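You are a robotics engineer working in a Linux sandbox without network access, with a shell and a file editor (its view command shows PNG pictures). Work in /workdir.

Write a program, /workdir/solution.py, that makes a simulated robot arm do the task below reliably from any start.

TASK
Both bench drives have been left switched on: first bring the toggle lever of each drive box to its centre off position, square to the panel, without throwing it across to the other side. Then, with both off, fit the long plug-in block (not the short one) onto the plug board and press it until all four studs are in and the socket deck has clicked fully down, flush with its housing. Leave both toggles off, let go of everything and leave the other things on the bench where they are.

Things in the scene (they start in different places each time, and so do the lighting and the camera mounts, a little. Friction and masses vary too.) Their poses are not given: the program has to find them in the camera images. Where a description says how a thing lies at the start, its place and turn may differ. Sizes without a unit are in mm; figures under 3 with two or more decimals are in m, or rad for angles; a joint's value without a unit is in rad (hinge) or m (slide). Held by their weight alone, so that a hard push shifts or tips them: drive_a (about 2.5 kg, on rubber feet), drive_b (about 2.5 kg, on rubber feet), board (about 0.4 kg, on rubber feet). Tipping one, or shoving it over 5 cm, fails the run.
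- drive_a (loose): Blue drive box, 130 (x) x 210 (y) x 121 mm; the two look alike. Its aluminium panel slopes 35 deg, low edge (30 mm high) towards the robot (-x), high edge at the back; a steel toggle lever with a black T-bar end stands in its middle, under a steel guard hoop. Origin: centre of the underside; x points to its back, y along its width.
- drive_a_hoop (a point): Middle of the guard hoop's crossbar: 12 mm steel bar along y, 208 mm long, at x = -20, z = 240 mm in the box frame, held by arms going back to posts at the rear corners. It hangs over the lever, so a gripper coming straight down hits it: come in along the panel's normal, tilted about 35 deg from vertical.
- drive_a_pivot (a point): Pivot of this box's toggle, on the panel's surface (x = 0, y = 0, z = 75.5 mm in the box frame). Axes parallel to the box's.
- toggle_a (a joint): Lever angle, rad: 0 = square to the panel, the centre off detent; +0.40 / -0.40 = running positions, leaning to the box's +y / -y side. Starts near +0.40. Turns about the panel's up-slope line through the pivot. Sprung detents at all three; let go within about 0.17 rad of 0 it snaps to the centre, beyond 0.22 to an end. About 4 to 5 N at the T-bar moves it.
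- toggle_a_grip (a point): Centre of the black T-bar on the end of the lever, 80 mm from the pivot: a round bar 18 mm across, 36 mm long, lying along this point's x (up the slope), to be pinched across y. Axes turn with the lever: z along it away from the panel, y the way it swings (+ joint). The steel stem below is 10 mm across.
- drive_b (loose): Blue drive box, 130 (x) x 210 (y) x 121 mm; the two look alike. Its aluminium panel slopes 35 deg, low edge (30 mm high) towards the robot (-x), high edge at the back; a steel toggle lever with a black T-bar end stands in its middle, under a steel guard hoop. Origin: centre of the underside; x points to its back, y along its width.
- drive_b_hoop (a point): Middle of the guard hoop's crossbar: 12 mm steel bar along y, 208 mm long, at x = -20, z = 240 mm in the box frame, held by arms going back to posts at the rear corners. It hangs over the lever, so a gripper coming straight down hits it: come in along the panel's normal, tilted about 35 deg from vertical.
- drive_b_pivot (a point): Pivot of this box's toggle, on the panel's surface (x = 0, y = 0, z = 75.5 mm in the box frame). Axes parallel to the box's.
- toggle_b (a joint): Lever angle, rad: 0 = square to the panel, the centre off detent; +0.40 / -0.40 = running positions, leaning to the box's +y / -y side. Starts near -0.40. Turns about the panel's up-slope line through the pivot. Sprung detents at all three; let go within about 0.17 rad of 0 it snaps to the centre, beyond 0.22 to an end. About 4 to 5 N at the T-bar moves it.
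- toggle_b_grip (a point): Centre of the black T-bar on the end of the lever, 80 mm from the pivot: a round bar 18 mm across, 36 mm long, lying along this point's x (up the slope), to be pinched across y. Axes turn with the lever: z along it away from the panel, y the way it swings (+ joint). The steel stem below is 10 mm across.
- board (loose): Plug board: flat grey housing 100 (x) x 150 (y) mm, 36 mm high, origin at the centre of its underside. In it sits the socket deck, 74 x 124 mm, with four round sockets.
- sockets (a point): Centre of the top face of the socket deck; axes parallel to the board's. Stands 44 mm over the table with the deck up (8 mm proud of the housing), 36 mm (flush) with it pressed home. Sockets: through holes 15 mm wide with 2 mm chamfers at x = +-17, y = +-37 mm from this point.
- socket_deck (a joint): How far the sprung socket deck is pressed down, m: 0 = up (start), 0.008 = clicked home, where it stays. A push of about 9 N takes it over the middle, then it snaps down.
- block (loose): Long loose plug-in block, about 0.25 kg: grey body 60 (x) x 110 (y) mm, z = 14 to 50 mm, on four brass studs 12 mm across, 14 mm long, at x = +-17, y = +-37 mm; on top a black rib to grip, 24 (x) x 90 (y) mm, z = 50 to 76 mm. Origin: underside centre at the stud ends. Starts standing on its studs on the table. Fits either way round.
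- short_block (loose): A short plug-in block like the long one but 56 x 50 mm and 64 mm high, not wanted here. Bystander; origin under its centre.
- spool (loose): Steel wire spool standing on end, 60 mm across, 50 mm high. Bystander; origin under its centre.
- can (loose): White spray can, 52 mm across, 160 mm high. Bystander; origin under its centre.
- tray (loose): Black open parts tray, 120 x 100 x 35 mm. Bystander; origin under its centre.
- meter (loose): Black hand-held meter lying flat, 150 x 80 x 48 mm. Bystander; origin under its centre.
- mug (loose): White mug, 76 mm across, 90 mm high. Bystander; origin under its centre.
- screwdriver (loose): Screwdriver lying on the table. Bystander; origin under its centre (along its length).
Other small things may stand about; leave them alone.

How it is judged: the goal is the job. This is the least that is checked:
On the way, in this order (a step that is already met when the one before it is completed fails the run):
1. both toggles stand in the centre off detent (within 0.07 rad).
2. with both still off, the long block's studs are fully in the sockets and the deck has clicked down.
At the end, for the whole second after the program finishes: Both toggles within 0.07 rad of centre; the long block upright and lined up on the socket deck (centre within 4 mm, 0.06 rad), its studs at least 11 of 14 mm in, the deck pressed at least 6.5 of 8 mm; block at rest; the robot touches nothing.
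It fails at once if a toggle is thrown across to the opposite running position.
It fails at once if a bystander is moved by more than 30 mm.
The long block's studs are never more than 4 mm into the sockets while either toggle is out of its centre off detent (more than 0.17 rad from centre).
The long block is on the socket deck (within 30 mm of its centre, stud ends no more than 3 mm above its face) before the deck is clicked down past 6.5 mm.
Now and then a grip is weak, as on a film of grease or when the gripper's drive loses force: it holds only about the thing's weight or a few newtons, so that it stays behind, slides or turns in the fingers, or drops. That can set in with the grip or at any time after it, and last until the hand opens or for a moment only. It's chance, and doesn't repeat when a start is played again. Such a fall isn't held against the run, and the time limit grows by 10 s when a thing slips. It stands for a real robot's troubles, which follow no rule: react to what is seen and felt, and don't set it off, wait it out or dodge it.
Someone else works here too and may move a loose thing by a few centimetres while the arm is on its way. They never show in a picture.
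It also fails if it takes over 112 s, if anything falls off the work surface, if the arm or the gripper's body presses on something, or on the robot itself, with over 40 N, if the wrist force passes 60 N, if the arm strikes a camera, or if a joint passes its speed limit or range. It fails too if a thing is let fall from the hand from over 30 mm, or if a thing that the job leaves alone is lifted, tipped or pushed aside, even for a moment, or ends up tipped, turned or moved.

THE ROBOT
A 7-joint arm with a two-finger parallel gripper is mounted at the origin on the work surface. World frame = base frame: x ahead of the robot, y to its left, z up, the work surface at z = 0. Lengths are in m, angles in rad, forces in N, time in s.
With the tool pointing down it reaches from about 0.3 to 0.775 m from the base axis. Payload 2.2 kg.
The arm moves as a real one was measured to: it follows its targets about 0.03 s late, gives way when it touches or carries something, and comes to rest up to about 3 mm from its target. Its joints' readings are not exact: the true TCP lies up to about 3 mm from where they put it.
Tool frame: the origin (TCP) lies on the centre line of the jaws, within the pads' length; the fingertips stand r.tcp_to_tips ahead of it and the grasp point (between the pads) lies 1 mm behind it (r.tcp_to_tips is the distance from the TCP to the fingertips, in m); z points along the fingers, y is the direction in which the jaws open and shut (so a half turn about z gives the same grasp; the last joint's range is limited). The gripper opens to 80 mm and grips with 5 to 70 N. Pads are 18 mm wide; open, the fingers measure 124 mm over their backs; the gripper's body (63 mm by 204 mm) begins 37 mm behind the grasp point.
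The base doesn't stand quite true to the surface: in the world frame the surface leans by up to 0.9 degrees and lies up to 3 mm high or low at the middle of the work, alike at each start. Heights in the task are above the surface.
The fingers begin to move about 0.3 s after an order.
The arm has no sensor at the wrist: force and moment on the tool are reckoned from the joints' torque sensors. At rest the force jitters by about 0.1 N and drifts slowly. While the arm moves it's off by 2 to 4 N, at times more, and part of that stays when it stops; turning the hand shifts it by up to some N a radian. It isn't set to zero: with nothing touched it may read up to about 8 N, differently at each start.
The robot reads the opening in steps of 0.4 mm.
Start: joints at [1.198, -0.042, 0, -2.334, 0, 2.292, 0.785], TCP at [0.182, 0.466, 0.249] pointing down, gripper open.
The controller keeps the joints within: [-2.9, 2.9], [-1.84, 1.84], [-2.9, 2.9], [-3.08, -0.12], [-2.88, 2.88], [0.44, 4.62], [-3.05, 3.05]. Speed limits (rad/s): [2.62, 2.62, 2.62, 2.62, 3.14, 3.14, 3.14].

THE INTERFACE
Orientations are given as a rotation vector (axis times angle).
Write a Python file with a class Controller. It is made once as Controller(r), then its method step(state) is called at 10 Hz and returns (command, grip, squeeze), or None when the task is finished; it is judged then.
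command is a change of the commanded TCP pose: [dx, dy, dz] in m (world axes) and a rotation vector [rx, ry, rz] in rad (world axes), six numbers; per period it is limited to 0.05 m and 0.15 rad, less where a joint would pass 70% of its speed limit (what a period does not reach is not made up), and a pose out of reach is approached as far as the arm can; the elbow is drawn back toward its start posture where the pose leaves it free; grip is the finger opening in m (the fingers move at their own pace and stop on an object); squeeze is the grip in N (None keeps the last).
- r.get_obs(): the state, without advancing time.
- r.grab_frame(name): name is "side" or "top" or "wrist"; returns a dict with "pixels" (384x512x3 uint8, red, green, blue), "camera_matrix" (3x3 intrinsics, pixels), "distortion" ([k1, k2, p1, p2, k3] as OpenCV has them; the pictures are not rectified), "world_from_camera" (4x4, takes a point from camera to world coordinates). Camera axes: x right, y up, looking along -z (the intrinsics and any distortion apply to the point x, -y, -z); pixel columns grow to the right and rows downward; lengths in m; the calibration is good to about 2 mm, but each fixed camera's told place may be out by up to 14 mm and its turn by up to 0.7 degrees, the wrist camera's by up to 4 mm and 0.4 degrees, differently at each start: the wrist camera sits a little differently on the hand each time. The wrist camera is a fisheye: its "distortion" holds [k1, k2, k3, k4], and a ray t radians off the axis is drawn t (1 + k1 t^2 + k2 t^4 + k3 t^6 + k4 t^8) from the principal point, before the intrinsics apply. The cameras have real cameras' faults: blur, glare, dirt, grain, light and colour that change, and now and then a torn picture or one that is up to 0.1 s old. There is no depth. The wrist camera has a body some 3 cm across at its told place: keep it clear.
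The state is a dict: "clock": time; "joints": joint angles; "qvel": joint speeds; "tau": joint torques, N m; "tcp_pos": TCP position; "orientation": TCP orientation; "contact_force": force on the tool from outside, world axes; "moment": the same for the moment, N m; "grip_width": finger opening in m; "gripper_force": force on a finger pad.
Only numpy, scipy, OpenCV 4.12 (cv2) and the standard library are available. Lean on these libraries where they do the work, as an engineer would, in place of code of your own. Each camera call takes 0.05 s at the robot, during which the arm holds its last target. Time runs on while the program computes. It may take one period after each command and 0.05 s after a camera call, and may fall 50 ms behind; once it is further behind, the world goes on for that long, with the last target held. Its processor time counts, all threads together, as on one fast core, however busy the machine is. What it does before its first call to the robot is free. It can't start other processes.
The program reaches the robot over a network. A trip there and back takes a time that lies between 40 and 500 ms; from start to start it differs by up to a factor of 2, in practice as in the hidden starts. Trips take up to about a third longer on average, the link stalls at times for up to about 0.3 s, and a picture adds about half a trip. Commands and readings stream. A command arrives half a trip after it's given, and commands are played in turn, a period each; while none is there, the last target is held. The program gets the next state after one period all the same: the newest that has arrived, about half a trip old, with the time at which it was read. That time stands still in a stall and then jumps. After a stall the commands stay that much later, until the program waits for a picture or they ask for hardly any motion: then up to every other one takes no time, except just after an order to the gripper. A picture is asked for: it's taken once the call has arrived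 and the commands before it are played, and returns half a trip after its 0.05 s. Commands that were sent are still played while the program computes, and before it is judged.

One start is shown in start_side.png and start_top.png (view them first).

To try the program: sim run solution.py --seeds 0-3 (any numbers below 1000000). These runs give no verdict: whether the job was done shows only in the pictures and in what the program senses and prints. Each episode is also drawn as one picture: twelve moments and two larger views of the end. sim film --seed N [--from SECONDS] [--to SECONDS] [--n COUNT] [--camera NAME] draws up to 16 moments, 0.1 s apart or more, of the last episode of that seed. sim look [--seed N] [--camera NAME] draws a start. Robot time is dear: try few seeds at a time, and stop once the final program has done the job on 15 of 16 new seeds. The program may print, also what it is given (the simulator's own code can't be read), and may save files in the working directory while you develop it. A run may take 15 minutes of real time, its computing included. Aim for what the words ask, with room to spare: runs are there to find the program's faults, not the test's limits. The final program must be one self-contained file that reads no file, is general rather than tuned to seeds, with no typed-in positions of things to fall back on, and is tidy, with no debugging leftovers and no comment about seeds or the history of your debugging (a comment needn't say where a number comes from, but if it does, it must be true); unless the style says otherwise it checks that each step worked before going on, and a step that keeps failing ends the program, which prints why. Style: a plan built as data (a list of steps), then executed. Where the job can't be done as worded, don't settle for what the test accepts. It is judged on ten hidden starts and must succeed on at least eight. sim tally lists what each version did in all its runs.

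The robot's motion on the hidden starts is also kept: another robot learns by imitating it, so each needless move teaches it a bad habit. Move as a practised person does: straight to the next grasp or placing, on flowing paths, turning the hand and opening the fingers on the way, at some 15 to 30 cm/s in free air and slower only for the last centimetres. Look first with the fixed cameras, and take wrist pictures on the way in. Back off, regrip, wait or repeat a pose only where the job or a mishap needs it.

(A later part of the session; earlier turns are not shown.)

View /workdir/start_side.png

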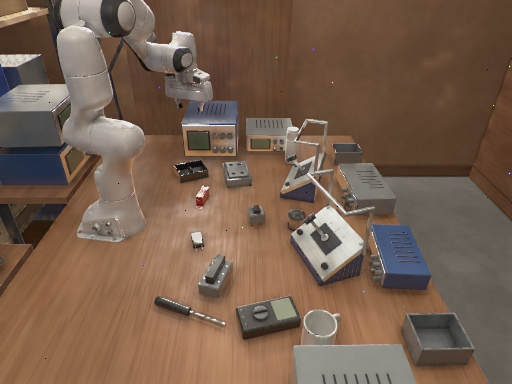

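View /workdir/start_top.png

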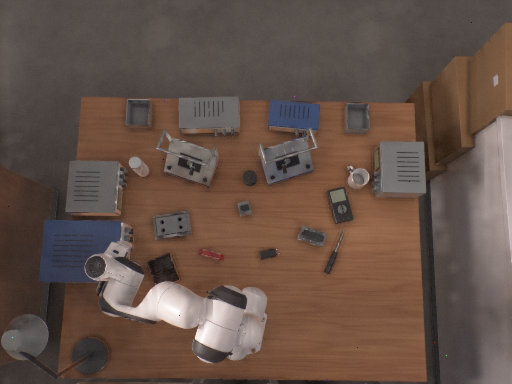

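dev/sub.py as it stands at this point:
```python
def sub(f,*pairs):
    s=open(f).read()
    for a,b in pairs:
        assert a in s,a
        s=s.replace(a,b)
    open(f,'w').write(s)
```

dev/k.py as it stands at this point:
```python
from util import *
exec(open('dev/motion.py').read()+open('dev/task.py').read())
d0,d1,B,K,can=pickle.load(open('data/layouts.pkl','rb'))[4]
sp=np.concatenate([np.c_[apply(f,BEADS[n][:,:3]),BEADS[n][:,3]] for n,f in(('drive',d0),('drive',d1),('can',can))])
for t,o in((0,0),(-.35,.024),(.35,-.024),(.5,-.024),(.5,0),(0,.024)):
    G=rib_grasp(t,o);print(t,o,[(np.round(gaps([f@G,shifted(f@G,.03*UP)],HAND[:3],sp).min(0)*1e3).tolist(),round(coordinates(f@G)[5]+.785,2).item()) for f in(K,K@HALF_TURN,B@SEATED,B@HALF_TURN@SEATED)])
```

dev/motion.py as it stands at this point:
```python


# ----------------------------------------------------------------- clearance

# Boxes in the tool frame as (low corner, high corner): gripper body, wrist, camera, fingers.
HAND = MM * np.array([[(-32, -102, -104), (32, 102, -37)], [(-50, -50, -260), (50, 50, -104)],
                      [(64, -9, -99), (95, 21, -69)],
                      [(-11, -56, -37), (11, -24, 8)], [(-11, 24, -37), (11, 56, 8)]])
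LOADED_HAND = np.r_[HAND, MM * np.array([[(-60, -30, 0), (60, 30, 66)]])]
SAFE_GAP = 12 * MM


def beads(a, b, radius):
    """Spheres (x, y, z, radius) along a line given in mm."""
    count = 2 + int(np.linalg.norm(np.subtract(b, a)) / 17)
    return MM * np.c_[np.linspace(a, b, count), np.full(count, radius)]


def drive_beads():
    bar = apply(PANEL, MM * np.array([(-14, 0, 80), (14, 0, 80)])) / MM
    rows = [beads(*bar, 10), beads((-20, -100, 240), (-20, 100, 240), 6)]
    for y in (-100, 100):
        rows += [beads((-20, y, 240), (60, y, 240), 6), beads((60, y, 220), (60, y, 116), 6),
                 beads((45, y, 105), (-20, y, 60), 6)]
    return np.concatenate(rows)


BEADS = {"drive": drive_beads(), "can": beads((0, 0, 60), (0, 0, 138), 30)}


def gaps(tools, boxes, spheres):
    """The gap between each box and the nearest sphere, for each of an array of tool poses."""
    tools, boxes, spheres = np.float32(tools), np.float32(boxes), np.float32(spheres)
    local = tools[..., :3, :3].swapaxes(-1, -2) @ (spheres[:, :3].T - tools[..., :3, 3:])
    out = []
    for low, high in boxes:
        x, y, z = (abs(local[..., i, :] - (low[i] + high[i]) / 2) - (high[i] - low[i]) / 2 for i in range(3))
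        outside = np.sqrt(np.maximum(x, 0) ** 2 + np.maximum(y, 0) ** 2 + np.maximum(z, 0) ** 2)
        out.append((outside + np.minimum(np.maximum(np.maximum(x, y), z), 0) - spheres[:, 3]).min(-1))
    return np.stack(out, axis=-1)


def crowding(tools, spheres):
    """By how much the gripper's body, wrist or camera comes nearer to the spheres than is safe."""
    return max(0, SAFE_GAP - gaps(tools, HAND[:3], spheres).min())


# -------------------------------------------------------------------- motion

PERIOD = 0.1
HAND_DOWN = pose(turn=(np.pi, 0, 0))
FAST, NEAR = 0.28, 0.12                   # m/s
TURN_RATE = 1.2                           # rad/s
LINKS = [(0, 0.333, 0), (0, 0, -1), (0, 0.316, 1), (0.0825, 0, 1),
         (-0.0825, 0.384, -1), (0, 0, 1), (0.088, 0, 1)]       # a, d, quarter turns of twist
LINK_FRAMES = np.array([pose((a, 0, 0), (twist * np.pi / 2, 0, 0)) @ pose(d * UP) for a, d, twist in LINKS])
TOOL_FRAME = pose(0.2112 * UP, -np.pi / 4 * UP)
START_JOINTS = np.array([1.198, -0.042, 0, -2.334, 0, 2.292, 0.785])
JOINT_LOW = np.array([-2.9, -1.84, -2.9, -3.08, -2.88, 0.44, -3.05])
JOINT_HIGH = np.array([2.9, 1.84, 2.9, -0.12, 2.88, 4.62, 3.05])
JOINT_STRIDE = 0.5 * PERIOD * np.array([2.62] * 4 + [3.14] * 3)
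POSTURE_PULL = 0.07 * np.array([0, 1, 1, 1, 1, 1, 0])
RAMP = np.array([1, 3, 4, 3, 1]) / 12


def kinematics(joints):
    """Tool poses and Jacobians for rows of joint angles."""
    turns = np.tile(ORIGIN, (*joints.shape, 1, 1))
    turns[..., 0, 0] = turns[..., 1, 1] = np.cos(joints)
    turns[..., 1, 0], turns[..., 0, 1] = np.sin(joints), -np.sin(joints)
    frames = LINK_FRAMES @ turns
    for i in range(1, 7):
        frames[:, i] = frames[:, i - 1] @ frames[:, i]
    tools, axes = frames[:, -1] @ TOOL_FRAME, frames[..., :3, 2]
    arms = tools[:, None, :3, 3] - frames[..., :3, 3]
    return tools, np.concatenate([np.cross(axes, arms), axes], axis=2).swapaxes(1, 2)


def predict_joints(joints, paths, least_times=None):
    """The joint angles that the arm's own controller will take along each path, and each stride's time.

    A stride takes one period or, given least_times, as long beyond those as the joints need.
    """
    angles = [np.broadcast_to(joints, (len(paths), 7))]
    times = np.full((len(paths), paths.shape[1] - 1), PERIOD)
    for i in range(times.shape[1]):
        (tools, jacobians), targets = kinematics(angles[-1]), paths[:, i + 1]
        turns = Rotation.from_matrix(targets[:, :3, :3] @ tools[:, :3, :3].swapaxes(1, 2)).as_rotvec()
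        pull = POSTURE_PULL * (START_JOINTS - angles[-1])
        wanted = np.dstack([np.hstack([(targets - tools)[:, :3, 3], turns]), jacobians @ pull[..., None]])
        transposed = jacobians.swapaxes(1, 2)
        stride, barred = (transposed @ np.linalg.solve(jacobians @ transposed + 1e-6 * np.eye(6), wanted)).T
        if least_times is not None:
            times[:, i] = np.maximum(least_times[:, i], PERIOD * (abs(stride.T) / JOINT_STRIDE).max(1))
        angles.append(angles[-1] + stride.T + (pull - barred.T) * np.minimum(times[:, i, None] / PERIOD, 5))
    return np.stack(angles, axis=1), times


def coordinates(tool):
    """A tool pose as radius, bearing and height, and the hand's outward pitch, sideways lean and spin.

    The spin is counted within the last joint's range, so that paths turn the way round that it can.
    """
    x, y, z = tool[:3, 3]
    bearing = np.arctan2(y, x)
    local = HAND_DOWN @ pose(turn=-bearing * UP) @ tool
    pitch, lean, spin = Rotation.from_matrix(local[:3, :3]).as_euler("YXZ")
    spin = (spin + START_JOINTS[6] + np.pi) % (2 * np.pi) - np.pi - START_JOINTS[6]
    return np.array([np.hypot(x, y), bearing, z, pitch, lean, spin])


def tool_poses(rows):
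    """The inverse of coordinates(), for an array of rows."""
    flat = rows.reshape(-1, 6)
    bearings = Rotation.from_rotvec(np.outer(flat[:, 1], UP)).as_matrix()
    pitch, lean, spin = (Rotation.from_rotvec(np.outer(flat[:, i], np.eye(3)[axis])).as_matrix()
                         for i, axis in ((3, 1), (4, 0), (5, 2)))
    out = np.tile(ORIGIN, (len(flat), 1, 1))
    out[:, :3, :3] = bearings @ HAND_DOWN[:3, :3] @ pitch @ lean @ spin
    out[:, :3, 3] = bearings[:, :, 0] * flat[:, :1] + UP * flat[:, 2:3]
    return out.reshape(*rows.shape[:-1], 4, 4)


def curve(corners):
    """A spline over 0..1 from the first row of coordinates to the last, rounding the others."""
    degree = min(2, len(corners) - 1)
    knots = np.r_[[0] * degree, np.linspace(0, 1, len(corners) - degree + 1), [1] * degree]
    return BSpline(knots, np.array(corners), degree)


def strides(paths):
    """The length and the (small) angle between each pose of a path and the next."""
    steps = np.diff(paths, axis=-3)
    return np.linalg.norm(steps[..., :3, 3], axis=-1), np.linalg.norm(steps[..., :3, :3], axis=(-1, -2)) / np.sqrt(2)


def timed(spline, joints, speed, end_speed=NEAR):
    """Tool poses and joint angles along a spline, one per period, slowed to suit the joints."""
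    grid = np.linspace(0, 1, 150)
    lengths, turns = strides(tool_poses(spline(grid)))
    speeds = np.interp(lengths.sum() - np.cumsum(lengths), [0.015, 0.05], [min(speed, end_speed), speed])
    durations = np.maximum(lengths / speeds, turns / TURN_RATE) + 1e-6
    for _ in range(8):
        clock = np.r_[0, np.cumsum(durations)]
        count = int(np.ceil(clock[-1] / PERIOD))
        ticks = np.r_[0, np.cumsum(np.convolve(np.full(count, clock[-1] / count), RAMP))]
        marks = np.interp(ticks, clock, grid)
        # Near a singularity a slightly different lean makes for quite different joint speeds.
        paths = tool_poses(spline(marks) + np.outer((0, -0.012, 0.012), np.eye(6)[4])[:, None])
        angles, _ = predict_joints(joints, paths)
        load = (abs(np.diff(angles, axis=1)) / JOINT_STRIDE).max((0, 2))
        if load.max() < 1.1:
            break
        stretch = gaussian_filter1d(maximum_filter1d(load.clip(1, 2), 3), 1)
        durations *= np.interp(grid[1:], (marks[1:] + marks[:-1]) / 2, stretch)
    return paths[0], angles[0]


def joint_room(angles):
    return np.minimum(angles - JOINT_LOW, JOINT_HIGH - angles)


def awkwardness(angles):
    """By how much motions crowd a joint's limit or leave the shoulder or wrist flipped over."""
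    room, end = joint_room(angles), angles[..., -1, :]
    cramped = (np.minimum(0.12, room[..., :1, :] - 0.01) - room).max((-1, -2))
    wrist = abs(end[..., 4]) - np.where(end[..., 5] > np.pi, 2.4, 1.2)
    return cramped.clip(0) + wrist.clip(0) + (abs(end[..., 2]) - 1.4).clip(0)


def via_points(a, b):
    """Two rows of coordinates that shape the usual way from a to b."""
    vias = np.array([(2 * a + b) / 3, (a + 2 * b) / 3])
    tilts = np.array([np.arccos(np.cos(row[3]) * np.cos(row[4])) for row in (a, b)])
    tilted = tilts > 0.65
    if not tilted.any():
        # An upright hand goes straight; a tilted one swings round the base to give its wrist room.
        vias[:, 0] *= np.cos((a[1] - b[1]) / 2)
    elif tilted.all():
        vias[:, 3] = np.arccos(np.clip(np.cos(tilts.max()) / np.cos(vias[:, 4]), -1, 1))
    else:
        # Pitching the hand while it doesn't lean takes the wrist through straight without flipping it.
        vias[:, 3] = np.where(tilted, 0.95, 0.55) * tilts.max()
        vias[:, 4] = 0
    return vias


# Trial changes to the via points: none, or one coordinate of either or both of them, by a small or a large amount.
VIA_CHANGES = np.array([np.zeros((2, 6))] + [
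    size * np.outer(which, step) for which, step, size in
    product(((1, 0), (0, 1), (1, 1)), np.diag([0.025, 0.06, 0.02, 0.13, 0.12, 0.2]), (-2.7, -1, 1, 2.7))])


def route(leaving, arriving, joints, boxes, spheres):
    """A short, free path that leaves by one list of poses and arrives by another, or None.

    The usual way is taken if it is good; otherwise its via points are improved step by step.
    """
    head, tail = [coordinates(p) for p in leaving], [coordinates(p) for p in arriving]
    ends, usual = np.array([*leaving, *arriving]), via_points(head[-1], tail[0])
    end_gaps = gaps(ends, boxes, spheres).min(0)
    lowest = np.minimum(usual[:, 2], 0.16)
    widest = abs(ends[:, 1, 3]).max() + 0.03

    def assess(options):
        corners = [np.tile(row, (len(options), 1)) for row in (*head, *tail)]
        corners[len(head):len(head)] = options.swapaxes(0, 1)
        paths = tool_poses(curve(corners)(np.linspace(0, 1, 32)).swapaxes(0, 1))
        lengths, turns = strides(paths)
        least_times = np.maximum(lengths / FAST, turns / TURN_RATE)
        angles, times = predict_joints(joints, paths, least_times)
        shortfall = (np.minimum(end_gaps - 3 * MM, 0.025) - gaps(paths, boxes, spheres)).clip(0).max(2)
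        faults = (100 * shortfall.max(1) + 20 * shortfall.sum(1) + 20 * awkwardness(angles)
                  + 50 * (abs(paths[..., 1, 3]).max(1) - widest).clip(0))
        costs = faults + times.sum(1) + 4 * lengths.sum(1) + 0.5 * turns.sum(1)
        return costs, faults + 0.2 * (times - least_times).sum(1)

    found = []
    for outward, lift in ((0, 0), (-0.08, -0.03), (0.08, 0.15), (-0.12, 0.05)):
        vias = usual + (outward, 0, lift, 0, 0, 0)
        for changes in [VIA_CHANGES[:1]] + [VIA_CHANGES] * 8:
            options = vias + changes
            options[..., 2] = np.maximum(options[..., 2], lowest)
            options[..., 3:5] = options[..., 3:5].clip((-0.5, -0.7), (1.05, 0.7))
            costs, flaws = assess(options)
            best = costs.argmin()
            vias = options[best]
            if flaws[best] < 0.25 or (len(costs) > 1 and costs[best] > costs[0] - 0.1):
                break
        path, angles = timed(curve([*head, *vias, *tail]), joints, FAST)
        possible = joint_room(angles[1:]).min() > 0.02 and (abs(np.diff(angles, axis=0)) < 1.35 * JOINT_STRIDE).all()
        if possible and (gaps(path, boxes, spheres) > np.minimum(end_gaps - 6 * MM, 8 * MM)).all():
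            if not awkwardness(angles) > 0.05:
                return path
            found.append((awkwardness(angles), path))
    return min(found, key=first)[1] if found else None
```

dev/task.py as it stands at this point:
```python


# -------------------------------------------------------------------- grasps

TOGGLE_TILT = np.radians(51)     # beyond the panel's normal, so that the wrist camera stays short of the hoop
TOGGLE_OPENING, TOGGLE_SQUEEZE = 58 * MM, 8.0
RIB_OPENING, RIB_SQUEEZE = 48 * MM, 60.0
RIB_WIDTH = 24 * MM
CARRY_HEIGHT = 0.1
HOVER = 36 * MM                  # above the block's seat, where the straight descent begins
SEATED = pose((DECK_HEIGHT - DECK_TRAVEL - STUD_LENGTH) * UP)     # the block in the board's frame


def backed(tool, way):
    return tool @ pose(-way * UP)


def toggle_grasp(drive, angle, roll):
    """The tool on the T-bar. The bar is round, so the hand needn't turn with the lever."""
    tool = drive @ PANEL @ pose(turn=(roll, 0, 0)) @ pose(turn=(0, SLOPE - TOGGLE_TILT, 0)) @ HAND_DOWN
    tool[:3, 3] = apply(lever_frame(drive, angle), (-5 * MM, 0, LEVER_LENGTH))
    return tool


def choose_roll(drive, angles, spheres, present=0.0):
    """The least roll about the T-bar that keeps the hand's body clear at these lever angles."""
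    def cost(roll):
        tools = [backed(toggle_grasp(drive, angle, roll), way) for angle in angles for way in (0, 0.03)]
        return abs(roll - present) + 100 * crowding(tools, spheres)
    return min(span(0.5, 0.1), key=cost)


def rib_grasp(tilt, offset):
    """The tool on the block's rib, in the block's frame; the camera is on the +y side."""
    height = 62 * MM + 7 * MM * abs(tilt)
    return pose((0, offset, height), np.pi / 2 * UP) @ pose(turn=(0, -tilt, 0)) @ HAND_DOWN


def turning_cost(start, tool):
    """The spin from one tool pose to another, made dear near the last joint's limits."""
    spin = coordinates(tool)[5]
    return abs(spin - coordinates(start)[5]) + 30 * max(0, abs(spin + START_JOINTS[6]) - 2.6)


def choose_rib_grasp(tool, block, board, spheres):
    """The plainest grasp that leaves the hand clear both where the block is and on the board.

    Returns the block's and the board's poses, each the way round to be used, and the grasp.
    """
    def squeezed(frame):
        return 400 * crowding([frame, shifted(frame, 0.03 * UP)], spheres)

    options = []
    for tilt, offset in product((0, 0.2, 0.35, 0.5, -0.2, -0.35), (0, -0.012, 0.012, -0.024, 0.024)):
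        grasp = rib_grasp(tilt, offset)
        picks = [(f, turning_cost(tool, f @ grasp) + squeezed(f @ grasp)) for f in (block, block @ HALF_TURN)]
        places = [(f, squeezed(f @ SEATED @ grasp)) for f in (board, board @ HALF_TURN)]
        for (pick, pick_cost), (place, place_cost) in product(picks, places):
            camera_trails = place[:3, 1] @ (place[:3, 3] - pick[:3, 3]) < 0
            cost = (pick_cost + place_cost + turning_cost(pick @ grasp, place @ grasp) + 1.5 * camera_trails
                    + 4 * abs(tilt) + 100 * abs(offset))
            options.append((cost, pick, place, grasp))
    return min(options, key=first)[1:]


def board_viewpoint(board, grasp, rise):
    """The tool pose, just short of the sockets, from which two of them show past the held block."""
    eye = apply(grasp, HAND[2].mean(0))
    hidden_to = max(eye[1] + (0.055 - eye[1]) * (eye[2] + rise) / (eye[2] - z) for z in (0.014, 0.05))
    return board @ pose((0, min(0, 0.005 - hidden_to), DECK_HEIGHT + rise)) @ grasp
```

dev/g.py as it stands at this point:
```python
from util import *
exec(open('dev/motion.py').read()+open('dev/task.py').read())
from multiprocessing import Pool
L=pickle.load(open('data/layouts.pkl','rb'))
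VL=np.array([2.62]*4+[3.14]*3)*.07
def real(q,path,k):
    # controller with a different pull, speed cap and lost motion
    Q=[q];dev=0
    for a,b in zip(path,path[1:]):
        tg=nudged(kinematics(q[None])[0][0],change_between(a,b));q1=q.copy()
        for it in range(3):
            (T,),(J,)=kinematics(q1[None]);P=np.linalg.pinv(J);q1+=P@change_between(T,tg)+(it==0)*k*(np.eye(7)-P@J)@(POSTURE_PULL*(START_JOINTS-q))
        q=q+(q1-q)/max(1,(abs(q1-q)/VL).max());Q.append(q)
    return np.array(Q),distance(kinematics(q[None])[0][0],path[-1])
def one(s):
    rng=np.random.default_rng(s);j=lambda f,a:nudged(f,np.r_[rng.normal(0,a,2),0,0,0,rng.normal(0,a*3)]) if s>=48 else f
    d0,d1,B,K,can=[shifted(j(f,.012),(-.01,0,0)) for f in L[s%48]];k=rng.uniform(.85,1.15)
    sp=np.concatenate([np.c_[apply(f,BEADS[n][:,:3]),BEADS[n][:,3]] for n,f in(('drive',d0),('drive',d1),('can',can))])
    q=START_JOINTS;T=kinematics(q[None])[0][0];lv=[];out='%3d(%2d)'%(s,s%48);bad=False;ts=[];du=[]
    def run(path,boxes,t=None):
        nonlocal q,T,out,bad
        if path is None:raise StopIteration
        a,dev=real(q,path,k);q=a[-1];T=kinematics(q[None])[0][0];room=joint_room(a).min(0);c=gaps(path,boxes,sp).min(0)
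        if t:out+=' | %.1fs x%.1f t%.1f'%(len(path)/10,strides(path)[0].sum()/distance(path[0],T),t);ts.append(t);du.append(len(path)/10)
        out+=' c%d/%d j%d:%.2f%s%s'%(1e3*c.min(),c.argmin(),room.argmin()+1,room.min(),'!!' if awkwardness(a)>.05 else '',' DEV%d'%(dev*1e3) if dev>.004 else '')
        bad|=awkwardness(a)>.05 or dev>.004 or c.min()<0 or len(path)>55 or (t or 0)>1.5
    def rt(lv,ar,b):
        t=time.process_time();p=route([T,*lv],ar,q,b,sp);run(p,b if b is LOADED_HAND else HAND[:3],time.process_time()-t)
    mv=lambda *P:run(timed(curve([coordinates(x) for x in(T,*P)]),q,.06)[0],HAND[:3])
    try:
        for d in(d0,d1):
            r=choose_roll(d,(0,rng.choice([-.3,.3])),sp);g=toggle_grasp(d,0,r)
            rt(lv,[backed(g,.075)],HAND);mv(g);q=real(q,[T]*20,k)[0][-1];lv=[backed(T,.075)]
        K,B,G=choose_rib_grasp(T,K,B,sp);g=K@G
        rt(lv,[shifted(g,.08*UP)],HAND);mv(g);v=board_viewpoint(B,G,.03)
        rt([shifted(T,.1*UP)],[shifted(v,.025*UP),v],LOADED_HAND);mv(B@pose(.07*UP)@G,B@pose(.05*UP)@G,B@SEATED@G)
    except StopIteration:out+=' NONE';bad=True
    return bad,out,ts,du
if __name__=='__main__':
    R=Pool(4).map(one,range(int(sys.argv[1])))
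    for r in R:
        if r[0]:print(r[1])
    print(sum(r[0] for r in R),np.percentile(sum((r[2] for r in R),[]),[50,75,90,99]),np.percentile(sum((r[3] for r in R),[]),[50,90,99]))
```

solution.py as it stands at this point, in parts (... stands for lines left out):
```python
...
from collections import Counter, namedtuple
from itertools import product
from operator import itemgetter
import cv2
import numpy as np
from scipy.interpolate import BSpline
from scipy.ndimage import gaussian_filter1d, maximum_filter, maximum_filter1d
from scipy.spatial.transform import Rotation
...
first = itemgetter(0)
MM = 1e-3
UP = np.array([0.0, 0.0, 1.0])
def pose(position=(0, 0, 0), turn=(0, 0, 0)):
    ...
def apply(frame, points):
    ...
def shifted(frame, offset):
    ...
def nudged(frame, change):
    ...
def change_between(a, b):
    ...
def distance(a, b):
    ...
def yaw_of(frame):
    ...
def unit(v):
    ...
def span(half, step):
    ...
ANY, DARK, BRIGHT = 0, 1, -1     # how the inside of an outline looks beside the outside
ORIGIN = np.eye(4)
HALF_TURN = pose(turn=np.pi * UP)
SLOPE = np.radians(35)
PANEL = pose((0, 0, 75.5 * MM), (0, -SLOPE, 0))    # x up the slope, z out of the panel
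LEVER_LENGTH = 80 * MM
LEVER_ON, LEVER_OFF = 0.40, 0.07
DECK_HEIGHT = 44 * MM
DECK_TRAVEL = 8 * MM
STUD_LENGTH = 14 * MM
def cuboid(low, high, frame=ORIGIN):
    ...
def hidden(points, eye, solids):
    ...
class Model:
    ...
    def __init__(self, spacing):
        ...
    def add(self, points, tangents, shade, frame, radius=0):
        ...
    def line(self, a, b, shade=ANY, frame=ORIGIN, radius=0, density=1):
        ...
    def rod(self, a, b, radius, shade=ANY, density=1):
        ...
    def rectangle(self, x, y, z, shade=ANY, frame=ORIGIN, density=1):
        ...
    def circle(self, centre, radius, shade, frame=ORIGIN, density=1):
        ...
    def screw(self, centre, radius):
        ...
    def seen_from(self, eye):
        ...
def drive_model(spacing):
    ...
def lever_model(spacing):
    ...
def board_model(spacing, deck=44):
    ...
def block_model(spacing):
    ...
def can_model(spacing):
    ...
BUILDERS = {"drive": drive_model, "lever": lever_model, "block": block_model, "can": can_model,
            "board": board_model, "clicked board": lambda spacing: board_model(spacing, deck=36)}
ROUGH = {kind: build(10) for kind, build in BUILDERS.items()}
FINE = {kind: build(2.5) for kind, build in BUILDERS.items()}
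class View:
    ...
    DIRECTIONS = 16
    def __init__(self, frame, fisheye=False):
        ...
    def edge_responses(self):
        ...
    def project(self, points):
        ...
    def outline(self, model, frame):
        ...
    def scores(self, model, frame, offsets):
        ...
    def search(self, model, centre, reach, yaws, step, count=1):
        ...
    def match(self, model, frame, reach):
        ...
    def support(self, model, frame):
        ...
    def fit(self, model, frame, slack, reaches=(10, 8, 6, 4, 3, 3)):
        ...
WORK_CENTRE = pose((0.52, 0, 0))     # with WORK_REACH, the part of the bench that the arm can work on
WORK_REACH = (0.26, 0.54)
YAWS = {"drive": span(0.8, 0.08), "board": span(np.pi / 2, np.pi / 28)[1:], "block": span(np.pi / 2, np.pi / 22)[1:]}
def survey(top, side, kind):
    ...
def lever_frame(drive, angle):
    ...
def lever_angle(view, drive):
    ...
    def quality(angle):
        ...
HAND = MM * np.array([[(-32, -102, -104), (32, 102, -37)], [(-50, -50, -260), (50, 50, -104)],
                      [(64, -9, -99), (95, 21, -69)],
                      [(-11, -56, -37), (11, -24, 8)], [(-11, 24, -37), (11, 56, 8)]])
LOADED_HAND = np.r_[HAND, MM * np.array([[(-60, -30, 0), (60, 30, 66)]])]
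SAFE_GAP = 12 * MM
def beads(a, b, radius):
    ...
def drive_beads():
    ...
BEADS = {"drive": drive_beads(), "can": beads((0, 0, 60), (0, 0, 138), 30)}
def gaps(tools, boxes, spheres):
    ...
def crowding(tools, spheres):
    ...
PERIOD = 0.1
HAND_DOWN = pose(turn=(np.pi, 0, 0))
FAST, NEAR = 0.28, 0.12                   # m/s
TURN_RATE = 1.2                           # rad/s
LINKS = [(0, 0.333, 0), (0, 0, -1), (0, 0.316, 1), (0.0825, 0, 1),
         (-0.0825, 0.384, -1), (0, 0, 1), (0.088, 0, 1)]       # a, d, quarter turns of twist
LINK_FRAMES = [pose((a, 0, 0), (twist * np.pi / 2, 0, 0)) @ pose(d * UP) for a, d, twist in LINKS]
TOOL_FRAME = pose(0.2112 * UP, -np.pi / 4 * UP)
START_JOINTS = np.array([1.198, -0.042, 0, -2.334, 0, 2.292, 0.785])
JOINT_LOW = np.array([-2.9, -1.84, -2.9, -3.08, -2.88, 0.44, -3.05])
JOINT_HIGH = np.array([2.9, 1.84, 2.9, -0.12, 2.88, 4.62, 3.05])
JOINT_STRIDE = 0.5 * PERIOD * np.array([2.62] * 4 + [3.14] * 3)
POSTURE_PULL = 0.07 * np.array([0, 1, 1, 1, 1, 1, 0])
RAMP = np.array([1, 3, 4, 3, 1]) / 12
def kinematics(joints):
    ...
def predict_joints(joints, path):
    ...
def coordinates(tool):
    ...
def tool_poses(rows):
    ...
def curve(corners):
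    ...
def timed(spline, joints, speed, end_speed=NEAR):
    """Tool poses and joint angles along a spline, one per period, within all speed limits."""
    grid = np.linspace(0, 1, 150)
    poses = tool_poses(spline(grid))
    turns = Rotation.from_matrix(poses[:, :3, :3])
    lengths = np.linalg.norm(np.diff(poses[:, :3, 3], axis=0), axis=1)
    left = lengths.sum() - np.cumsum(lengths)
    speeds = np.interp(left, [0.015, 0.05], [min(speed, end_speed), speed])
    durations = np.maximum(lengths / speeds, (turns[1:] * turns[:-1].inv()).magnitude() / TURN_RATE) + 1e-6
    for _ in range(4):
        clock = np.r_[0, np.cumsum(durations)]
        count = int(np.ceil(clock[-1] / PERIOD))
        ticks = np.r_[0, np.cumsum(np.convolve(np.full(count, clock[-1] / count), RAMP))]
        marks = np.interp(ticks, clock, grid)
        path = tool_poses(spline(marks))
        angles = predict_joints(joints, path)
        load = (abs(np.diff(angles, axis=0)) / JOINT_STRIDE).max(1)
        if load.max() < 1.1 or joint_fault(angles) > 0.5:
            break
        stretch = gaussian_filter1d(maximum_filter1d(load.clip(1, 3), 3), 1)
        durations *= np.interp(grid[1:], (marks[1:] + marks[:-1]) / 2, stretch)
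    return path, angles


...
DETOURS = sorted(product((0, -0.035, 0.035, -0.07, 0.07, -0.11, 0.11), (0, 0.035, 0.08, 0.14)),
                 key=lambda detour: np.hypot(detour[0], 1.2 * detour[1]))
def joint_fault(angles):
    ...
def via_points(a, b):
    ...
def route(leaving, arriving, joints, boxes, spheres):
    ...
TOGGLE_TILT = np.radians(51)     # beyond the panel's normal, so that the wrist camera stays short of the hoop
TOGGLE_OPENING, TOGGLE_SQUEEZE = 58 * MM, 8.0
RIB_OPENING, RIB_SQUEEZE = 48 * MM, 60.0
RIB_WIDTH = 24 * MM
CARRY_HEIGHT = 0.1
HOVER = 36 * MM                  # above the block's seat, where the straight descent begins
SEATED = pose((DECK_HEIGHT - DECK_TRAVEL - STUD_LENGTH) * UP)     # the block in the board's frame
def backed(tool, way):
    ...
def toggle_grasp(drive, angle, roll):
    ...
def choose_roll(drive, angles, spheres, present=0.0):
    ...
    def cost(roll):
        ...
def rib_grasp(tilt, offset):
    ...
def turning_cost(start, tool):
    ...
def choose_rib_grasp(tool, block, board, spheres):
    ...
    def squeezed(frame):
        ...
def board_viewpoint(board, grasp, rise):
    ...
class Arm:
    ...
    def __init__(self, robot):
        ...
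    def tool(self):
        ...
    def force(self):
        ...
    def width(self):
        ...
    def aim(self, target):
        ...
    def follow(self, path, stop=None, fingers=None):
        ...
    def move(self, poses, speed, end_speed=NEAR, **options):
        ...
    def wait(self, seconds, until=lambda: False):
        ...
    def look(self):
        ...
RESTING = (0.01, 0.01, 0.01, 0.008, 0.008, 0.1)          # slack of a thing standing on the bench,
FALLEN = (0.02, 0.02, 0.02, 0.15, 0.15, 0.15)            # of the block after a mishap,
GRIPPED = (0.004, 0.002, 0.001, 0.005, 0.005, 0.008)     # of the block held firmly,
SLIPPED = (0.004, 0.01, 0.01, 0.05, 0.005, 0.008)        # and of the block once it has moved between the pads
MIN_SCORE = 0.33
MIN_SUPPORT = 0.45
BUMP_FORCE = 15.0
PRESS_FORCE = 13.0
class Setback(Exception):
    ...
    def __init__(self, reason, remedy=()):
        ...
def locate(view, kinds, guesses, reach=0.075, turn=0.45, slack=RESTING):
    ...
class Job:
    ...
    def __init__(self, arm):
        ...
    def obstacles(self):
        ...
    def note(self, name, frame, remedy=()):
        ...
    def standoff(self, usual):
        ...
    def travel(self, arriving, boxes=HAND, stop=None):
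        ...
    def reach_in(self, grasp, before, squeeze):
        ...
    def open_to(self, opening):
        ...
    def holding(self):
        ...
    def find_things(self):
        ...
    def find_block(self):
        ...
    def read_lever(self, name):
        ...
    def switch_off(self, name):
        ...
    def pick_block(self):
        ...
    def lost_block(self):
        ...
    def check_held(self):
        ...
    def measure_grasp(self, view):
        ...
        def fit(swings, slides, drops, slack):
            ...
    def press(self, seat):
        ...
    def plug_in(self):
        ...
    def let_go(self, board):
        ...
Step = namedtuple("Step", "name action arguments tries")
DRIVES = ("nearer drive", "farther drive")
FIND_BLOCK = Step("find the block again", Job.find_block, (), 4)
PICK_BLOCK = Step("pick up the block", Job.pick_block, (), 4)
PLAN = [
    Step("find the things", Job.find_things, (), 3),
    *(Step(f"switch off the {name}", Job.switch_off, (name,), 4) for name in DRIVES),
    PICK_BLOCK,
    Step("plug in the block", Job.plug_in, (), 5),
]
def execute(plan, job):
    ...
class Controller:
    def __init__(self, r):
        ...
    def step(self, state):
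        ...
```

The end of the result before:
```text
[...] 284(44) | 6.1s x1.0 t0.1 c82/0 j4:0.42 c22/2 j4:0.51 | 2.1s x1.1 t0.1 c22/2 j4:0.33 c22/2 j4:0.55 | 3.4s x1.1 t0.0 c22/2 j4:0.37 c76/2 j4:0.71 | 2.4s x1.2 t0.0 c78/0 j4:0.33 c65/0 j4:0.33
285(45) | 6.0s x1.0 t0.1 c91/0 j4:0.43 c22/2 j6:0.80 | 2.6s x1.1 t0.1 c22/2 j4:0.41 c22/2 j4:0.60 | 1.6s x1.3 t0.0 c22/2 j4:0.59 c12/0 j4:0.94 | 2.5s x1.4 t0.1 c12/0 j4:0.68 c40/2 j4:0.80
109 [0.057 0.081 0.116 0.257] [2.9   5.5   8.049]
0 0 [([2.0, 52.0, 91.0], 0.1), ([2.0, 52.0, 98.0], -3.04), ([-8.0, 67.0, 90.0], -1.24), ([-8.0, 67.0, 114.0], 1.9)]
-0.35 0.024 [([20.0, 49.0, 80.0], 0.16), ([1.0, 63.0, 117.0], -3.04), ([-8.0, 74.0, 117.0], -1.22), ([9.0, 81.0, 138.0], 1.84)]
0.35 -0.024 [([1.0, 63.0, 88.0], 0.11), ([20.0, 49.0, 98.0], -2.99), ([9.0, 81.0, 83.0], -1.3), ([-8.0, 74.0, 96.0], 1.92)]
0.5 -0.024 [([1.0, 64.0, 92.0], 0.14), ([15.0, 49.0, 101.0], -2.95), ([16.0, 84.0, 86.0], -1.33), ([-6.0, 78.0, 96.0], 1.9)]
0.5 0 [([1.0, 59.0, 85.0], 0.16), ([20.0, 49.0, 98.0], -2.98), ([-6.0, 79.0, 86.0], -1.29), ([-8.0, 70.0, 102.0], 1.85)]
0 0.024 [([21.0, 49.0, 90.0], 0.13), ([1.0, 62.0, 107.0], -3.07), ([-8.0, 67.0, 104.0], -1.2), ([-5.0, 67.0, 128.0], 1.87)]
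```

```bash
cd /workdir; python3 - <<'E'
import sys;sys.path.insert(0,'dev')
from sub import sub
sub('dev/motion.py',
("""        # Near a singularity a slightly different lean makes for quite different joint speeds.
        paths = tool_poses(spline(marks) + np.outer((0, -0.012, 0.012), np.eye(6)[4])[:, None])
        angles, _ = predict_joints(joints, paths)
        load = (abs(np.diff(angles, axis=1)) / JOINT_STRIDE).max((0, 2))
""","""        path = tool_poses(spline(marks))
        (angles,), _ = predict_joints(joints, path[None])
        load = np.maximum((abs(np.diff(angles, axis=0)) / JOINT_STRIDE).max(1),
                          caution(angles[1:]) * least_times(path) / PERIOD)
"""),("    return paths[0], angles[0]\n","    return path, angles\n"),
("def timed(",'''def least_times(paths):
    lengths, turns = strides(paths)
    return np.maximum(lengths / FAST, turns / TURN_RATE)


def caution(angles):
    """How many times slower to move near a singularity, where joint speeds are hard to foresee."""
    _, jacobians = kinematics(angles.reshape(-1, 7))
    weakest = np.sqrt(np.linalg.eigvalsh(jacobians @ jacobians.swapaxes(1, 2))[:, 0] + 1e-9)
    return np.clip(SIG / weakest, 1, 3).reshape(angles.shape[:-1])


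def timed('''),
("""        least_times = np.maximum(lengths / FAST, turns / TURN_RATE)
        angles, times = predict_joints(joints, paths, least_times)
""","""        least = least_times(paths)
        angles, times = predict_joints(joints, paths, least)
        times = np.maximum(times, least * caution(angles[:, 1:]))
"""),("0.2 * (times - least_times)","0.4 * (times - least)"),
("paths, least_times=None","paths, least=None"),("given least_times, as","given the least times, as"),("if least_times is","if least is"),("least_times[:, i]","least[:, i]"))
sub('dev/task.py',("def toggle_grasp",'''def kept_clear(tool, spheres):
    """A pose in free air, drawn towards the base by as little as gives the hand ample room."""
    options = [shifted(tool, -way * unit(tool[:3, 3] * (1, 1, 0))) for way in np.linspace(0, 0.04, 5)]
    return options[np.minimum(gaps(options, HAND[:3], spheres).min(1), 2 * SAFE_GAP).argmax()]


def toggle_grasp'''),("shifted(frame, 0.03 * UP)","shifted(frame, 0.04 * UP)"),("-0.2, -0.35)","-0.2, -0.35, -0.5)"))
sub('dev/g.py',("[shifted(g,.08*UP)],HAND);mv(g);v=board_viewpoint(B,G,.03)","[kept_clear(shifted(g,.08*UP),sp)],HAND);mv(shifted(g,.05*UP),g);v=kept_clear(board_viewpoint(B,G,.03),sp)"),("[shifted(T,.1*UP)]","[kept_clear(shifted(T,.1*UP),sp)]"),("L=pickle","SIG=float(sys.argv[2])\nL=pickle"))
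E
for s in 0.025 0.04 0.06; do python3 dev/g.py 144 $s | tail -8; done
```

```text
 39(39) | 3.0s x1.0 t0.1 c91/0 j4:0.19 c22/2 j6:0.54 | 2.7s x1.1 t0.1 c21/0 j4:0.21 c22/2 j4:0.49 | 5.8s x1.1 t0.3 c22/2 j4:0.14 c49/0 j4:0.70 | 2.4s x1.2 t0.1 c38/0 j4:0.31 c40/0 j4:0.41
 87(39) | 2.9s x1.0 t0.1 c91/0 j4:0.20 c22/2 j6:0.56 | 2.7s x1.1 t0.2 c22/2 j4:0.27 c22/2 j4:0.53 | 5.7s x1.1 t0.2 c22/2 j4:0.16 c50/0 j4:0.65 | 2.3s x1.2 t0.1 c28/0 j4:0.34 c49/0 j4:0.44
100( 4) | 3.8s x1.0 t0.1 c91/0 j4:0.43 c22/2 j4:0.58 | 2.5s x1.1 t0.0 c22/2 j4:0.53 c22/2 j4:0.73 | 3.0s x1.1 t0.2 c-3/0 j4:0.34 c0/0 j2:1.08 | 3.0s x1.1 t0.1 c0/0 j4:0.59 c9/0 j4:0.69
131(35) | 3.3s x1.0 t0.1 c91/0 j4:0.33 c22/2 j6:0.64 | 2.8s x1.1 t0.1 c22/2 j4:0.22 c22/2 j4:0.64 | 5.7s x1.1 t0.5 c22/2 j4:0.10 c14/0 j4:0.90 | 2.9s x1.2 t0.2 c11/0 j4:0.32 c22/0 j4:0.55
4 [0.047 0.084 0.134 0.295] [2.8   3.5   4.325]
 85(37) | 3.3s x1.0 t0.1 c91/0 j4:0.50 c22/2 j4:0.75 | 2.4s x1.2 t0.1 c22/2 j4:0.34 c22/2 j4:0.62 | 3.6s x1.1 t0.2 c21/2 j7:0.17 c62/0 j7:0.17 | 7.0s x1.2 t0.5 c28/0 j4:0.13 c13/0 j4:1.05
 87(39) | 2.9s x1.0 t0.1 c91/0 j4:0.20 c22/2 j6:0.56 | 2.7s x1.1 t0.1 c22/2 j4:0.27 c22/2 j4:0.53 | 5.7s x1.1 t0.2 c22/2 j4:0.16 c50/0 j4:0.65 | 2.3s x1.2 t0.1 c28/0 j4:0.34 c49/0 j4:0.44
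100( 4) | 3.9s x1.0 t0.1 c91/0 j4:0.43 c22/2 j4:0.58 | 2.5s x1.1 t0.0 c22/2 j4:0.53 c22/2 j4:0.73 | 3.0s x1.1 t0.2 c-3/0 j4:0.34 c0/0 j2:1.08 | 3.0s x1.1 t0.1 c0/0 j4:0.59 c9/0 j4:0.69
3 [0.045 0.079 0.127 0.301] [2.8   3.5   4.225]
 66(18) | 2.6s x1.0 t0.1 c91/0 j7:0.18 c22/2 j7:0.08!! | 3.0s x1.2 t0.2 c22/2 j7:0.04 c22/2 j4:0.65 | 1.6s x1.1 t0.0 c22/2 j4:0.48 c55/1 j4:0.68 | 2.6s x1.2 t0.1 c26/5 j4:0.53 c27/0 j4:0.65
 85(37) | 3.3s x1.0 t0.1 c91/0 j4:0.50 c22/2 j4:0.74 | 2.4s x1.2 t0.1 c22/2 j4:0.34 c22/2 j4:0.62 | 3.6s x1.1 t0.2 c21/2 j7:0.17 c62/0 j7:0.17 | 7.6s x1.2 t0.5 c28/0 j4:0.13 c13/0 j4:1.05
 87(39) | 2.9s x1.0 t0.1 c91/0 j4:0.20 c22/2 j6:0.56 | 2.7s x1.1 t0.1 c22/2 j4:0.27 c22/2 j4:0.53 | 5.6s x1.1 t0.2 c22/2 j4:0.16 c50/0 j4:0.65 | 2.3s x1.2 t0.1 c28/0 j4:0.34 c49/0 j4:0.44
 96( 0) | 2.7s x1.0 t0.0 c91/0 j4:0.42 DEV14 c22/2 j4:0.58 | 2.9s x1.1 t0.1 c22/2 j4:0.31 c22/2 j6:0.55 | 2.6s x1.3 t0.1 c21/2 j4:0.48 c32/2 j4:0.74 | 2.7s x1.2 t0.0 c37/0 j4:0.58 c16/0 j4:0.62
100( 4) | 3.7s x1.0 t0.0 c91/0 j4:0.43 c22/2 j4:0.58 | 2.5s x1.1 t0.0 c22/2 j4:0.53 c22/2 j4:0.73 | 3.6s x1.1 t0.5 c-2/0 j4:0.21 c0/0 j2:1.08 | 3.0s x1.1 t0.1 c0/0 j4:0.59 c9/0 j4:0.69
5 [0.045 0.078 0.123 0.286] [2.8   3.5   4.225]
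```

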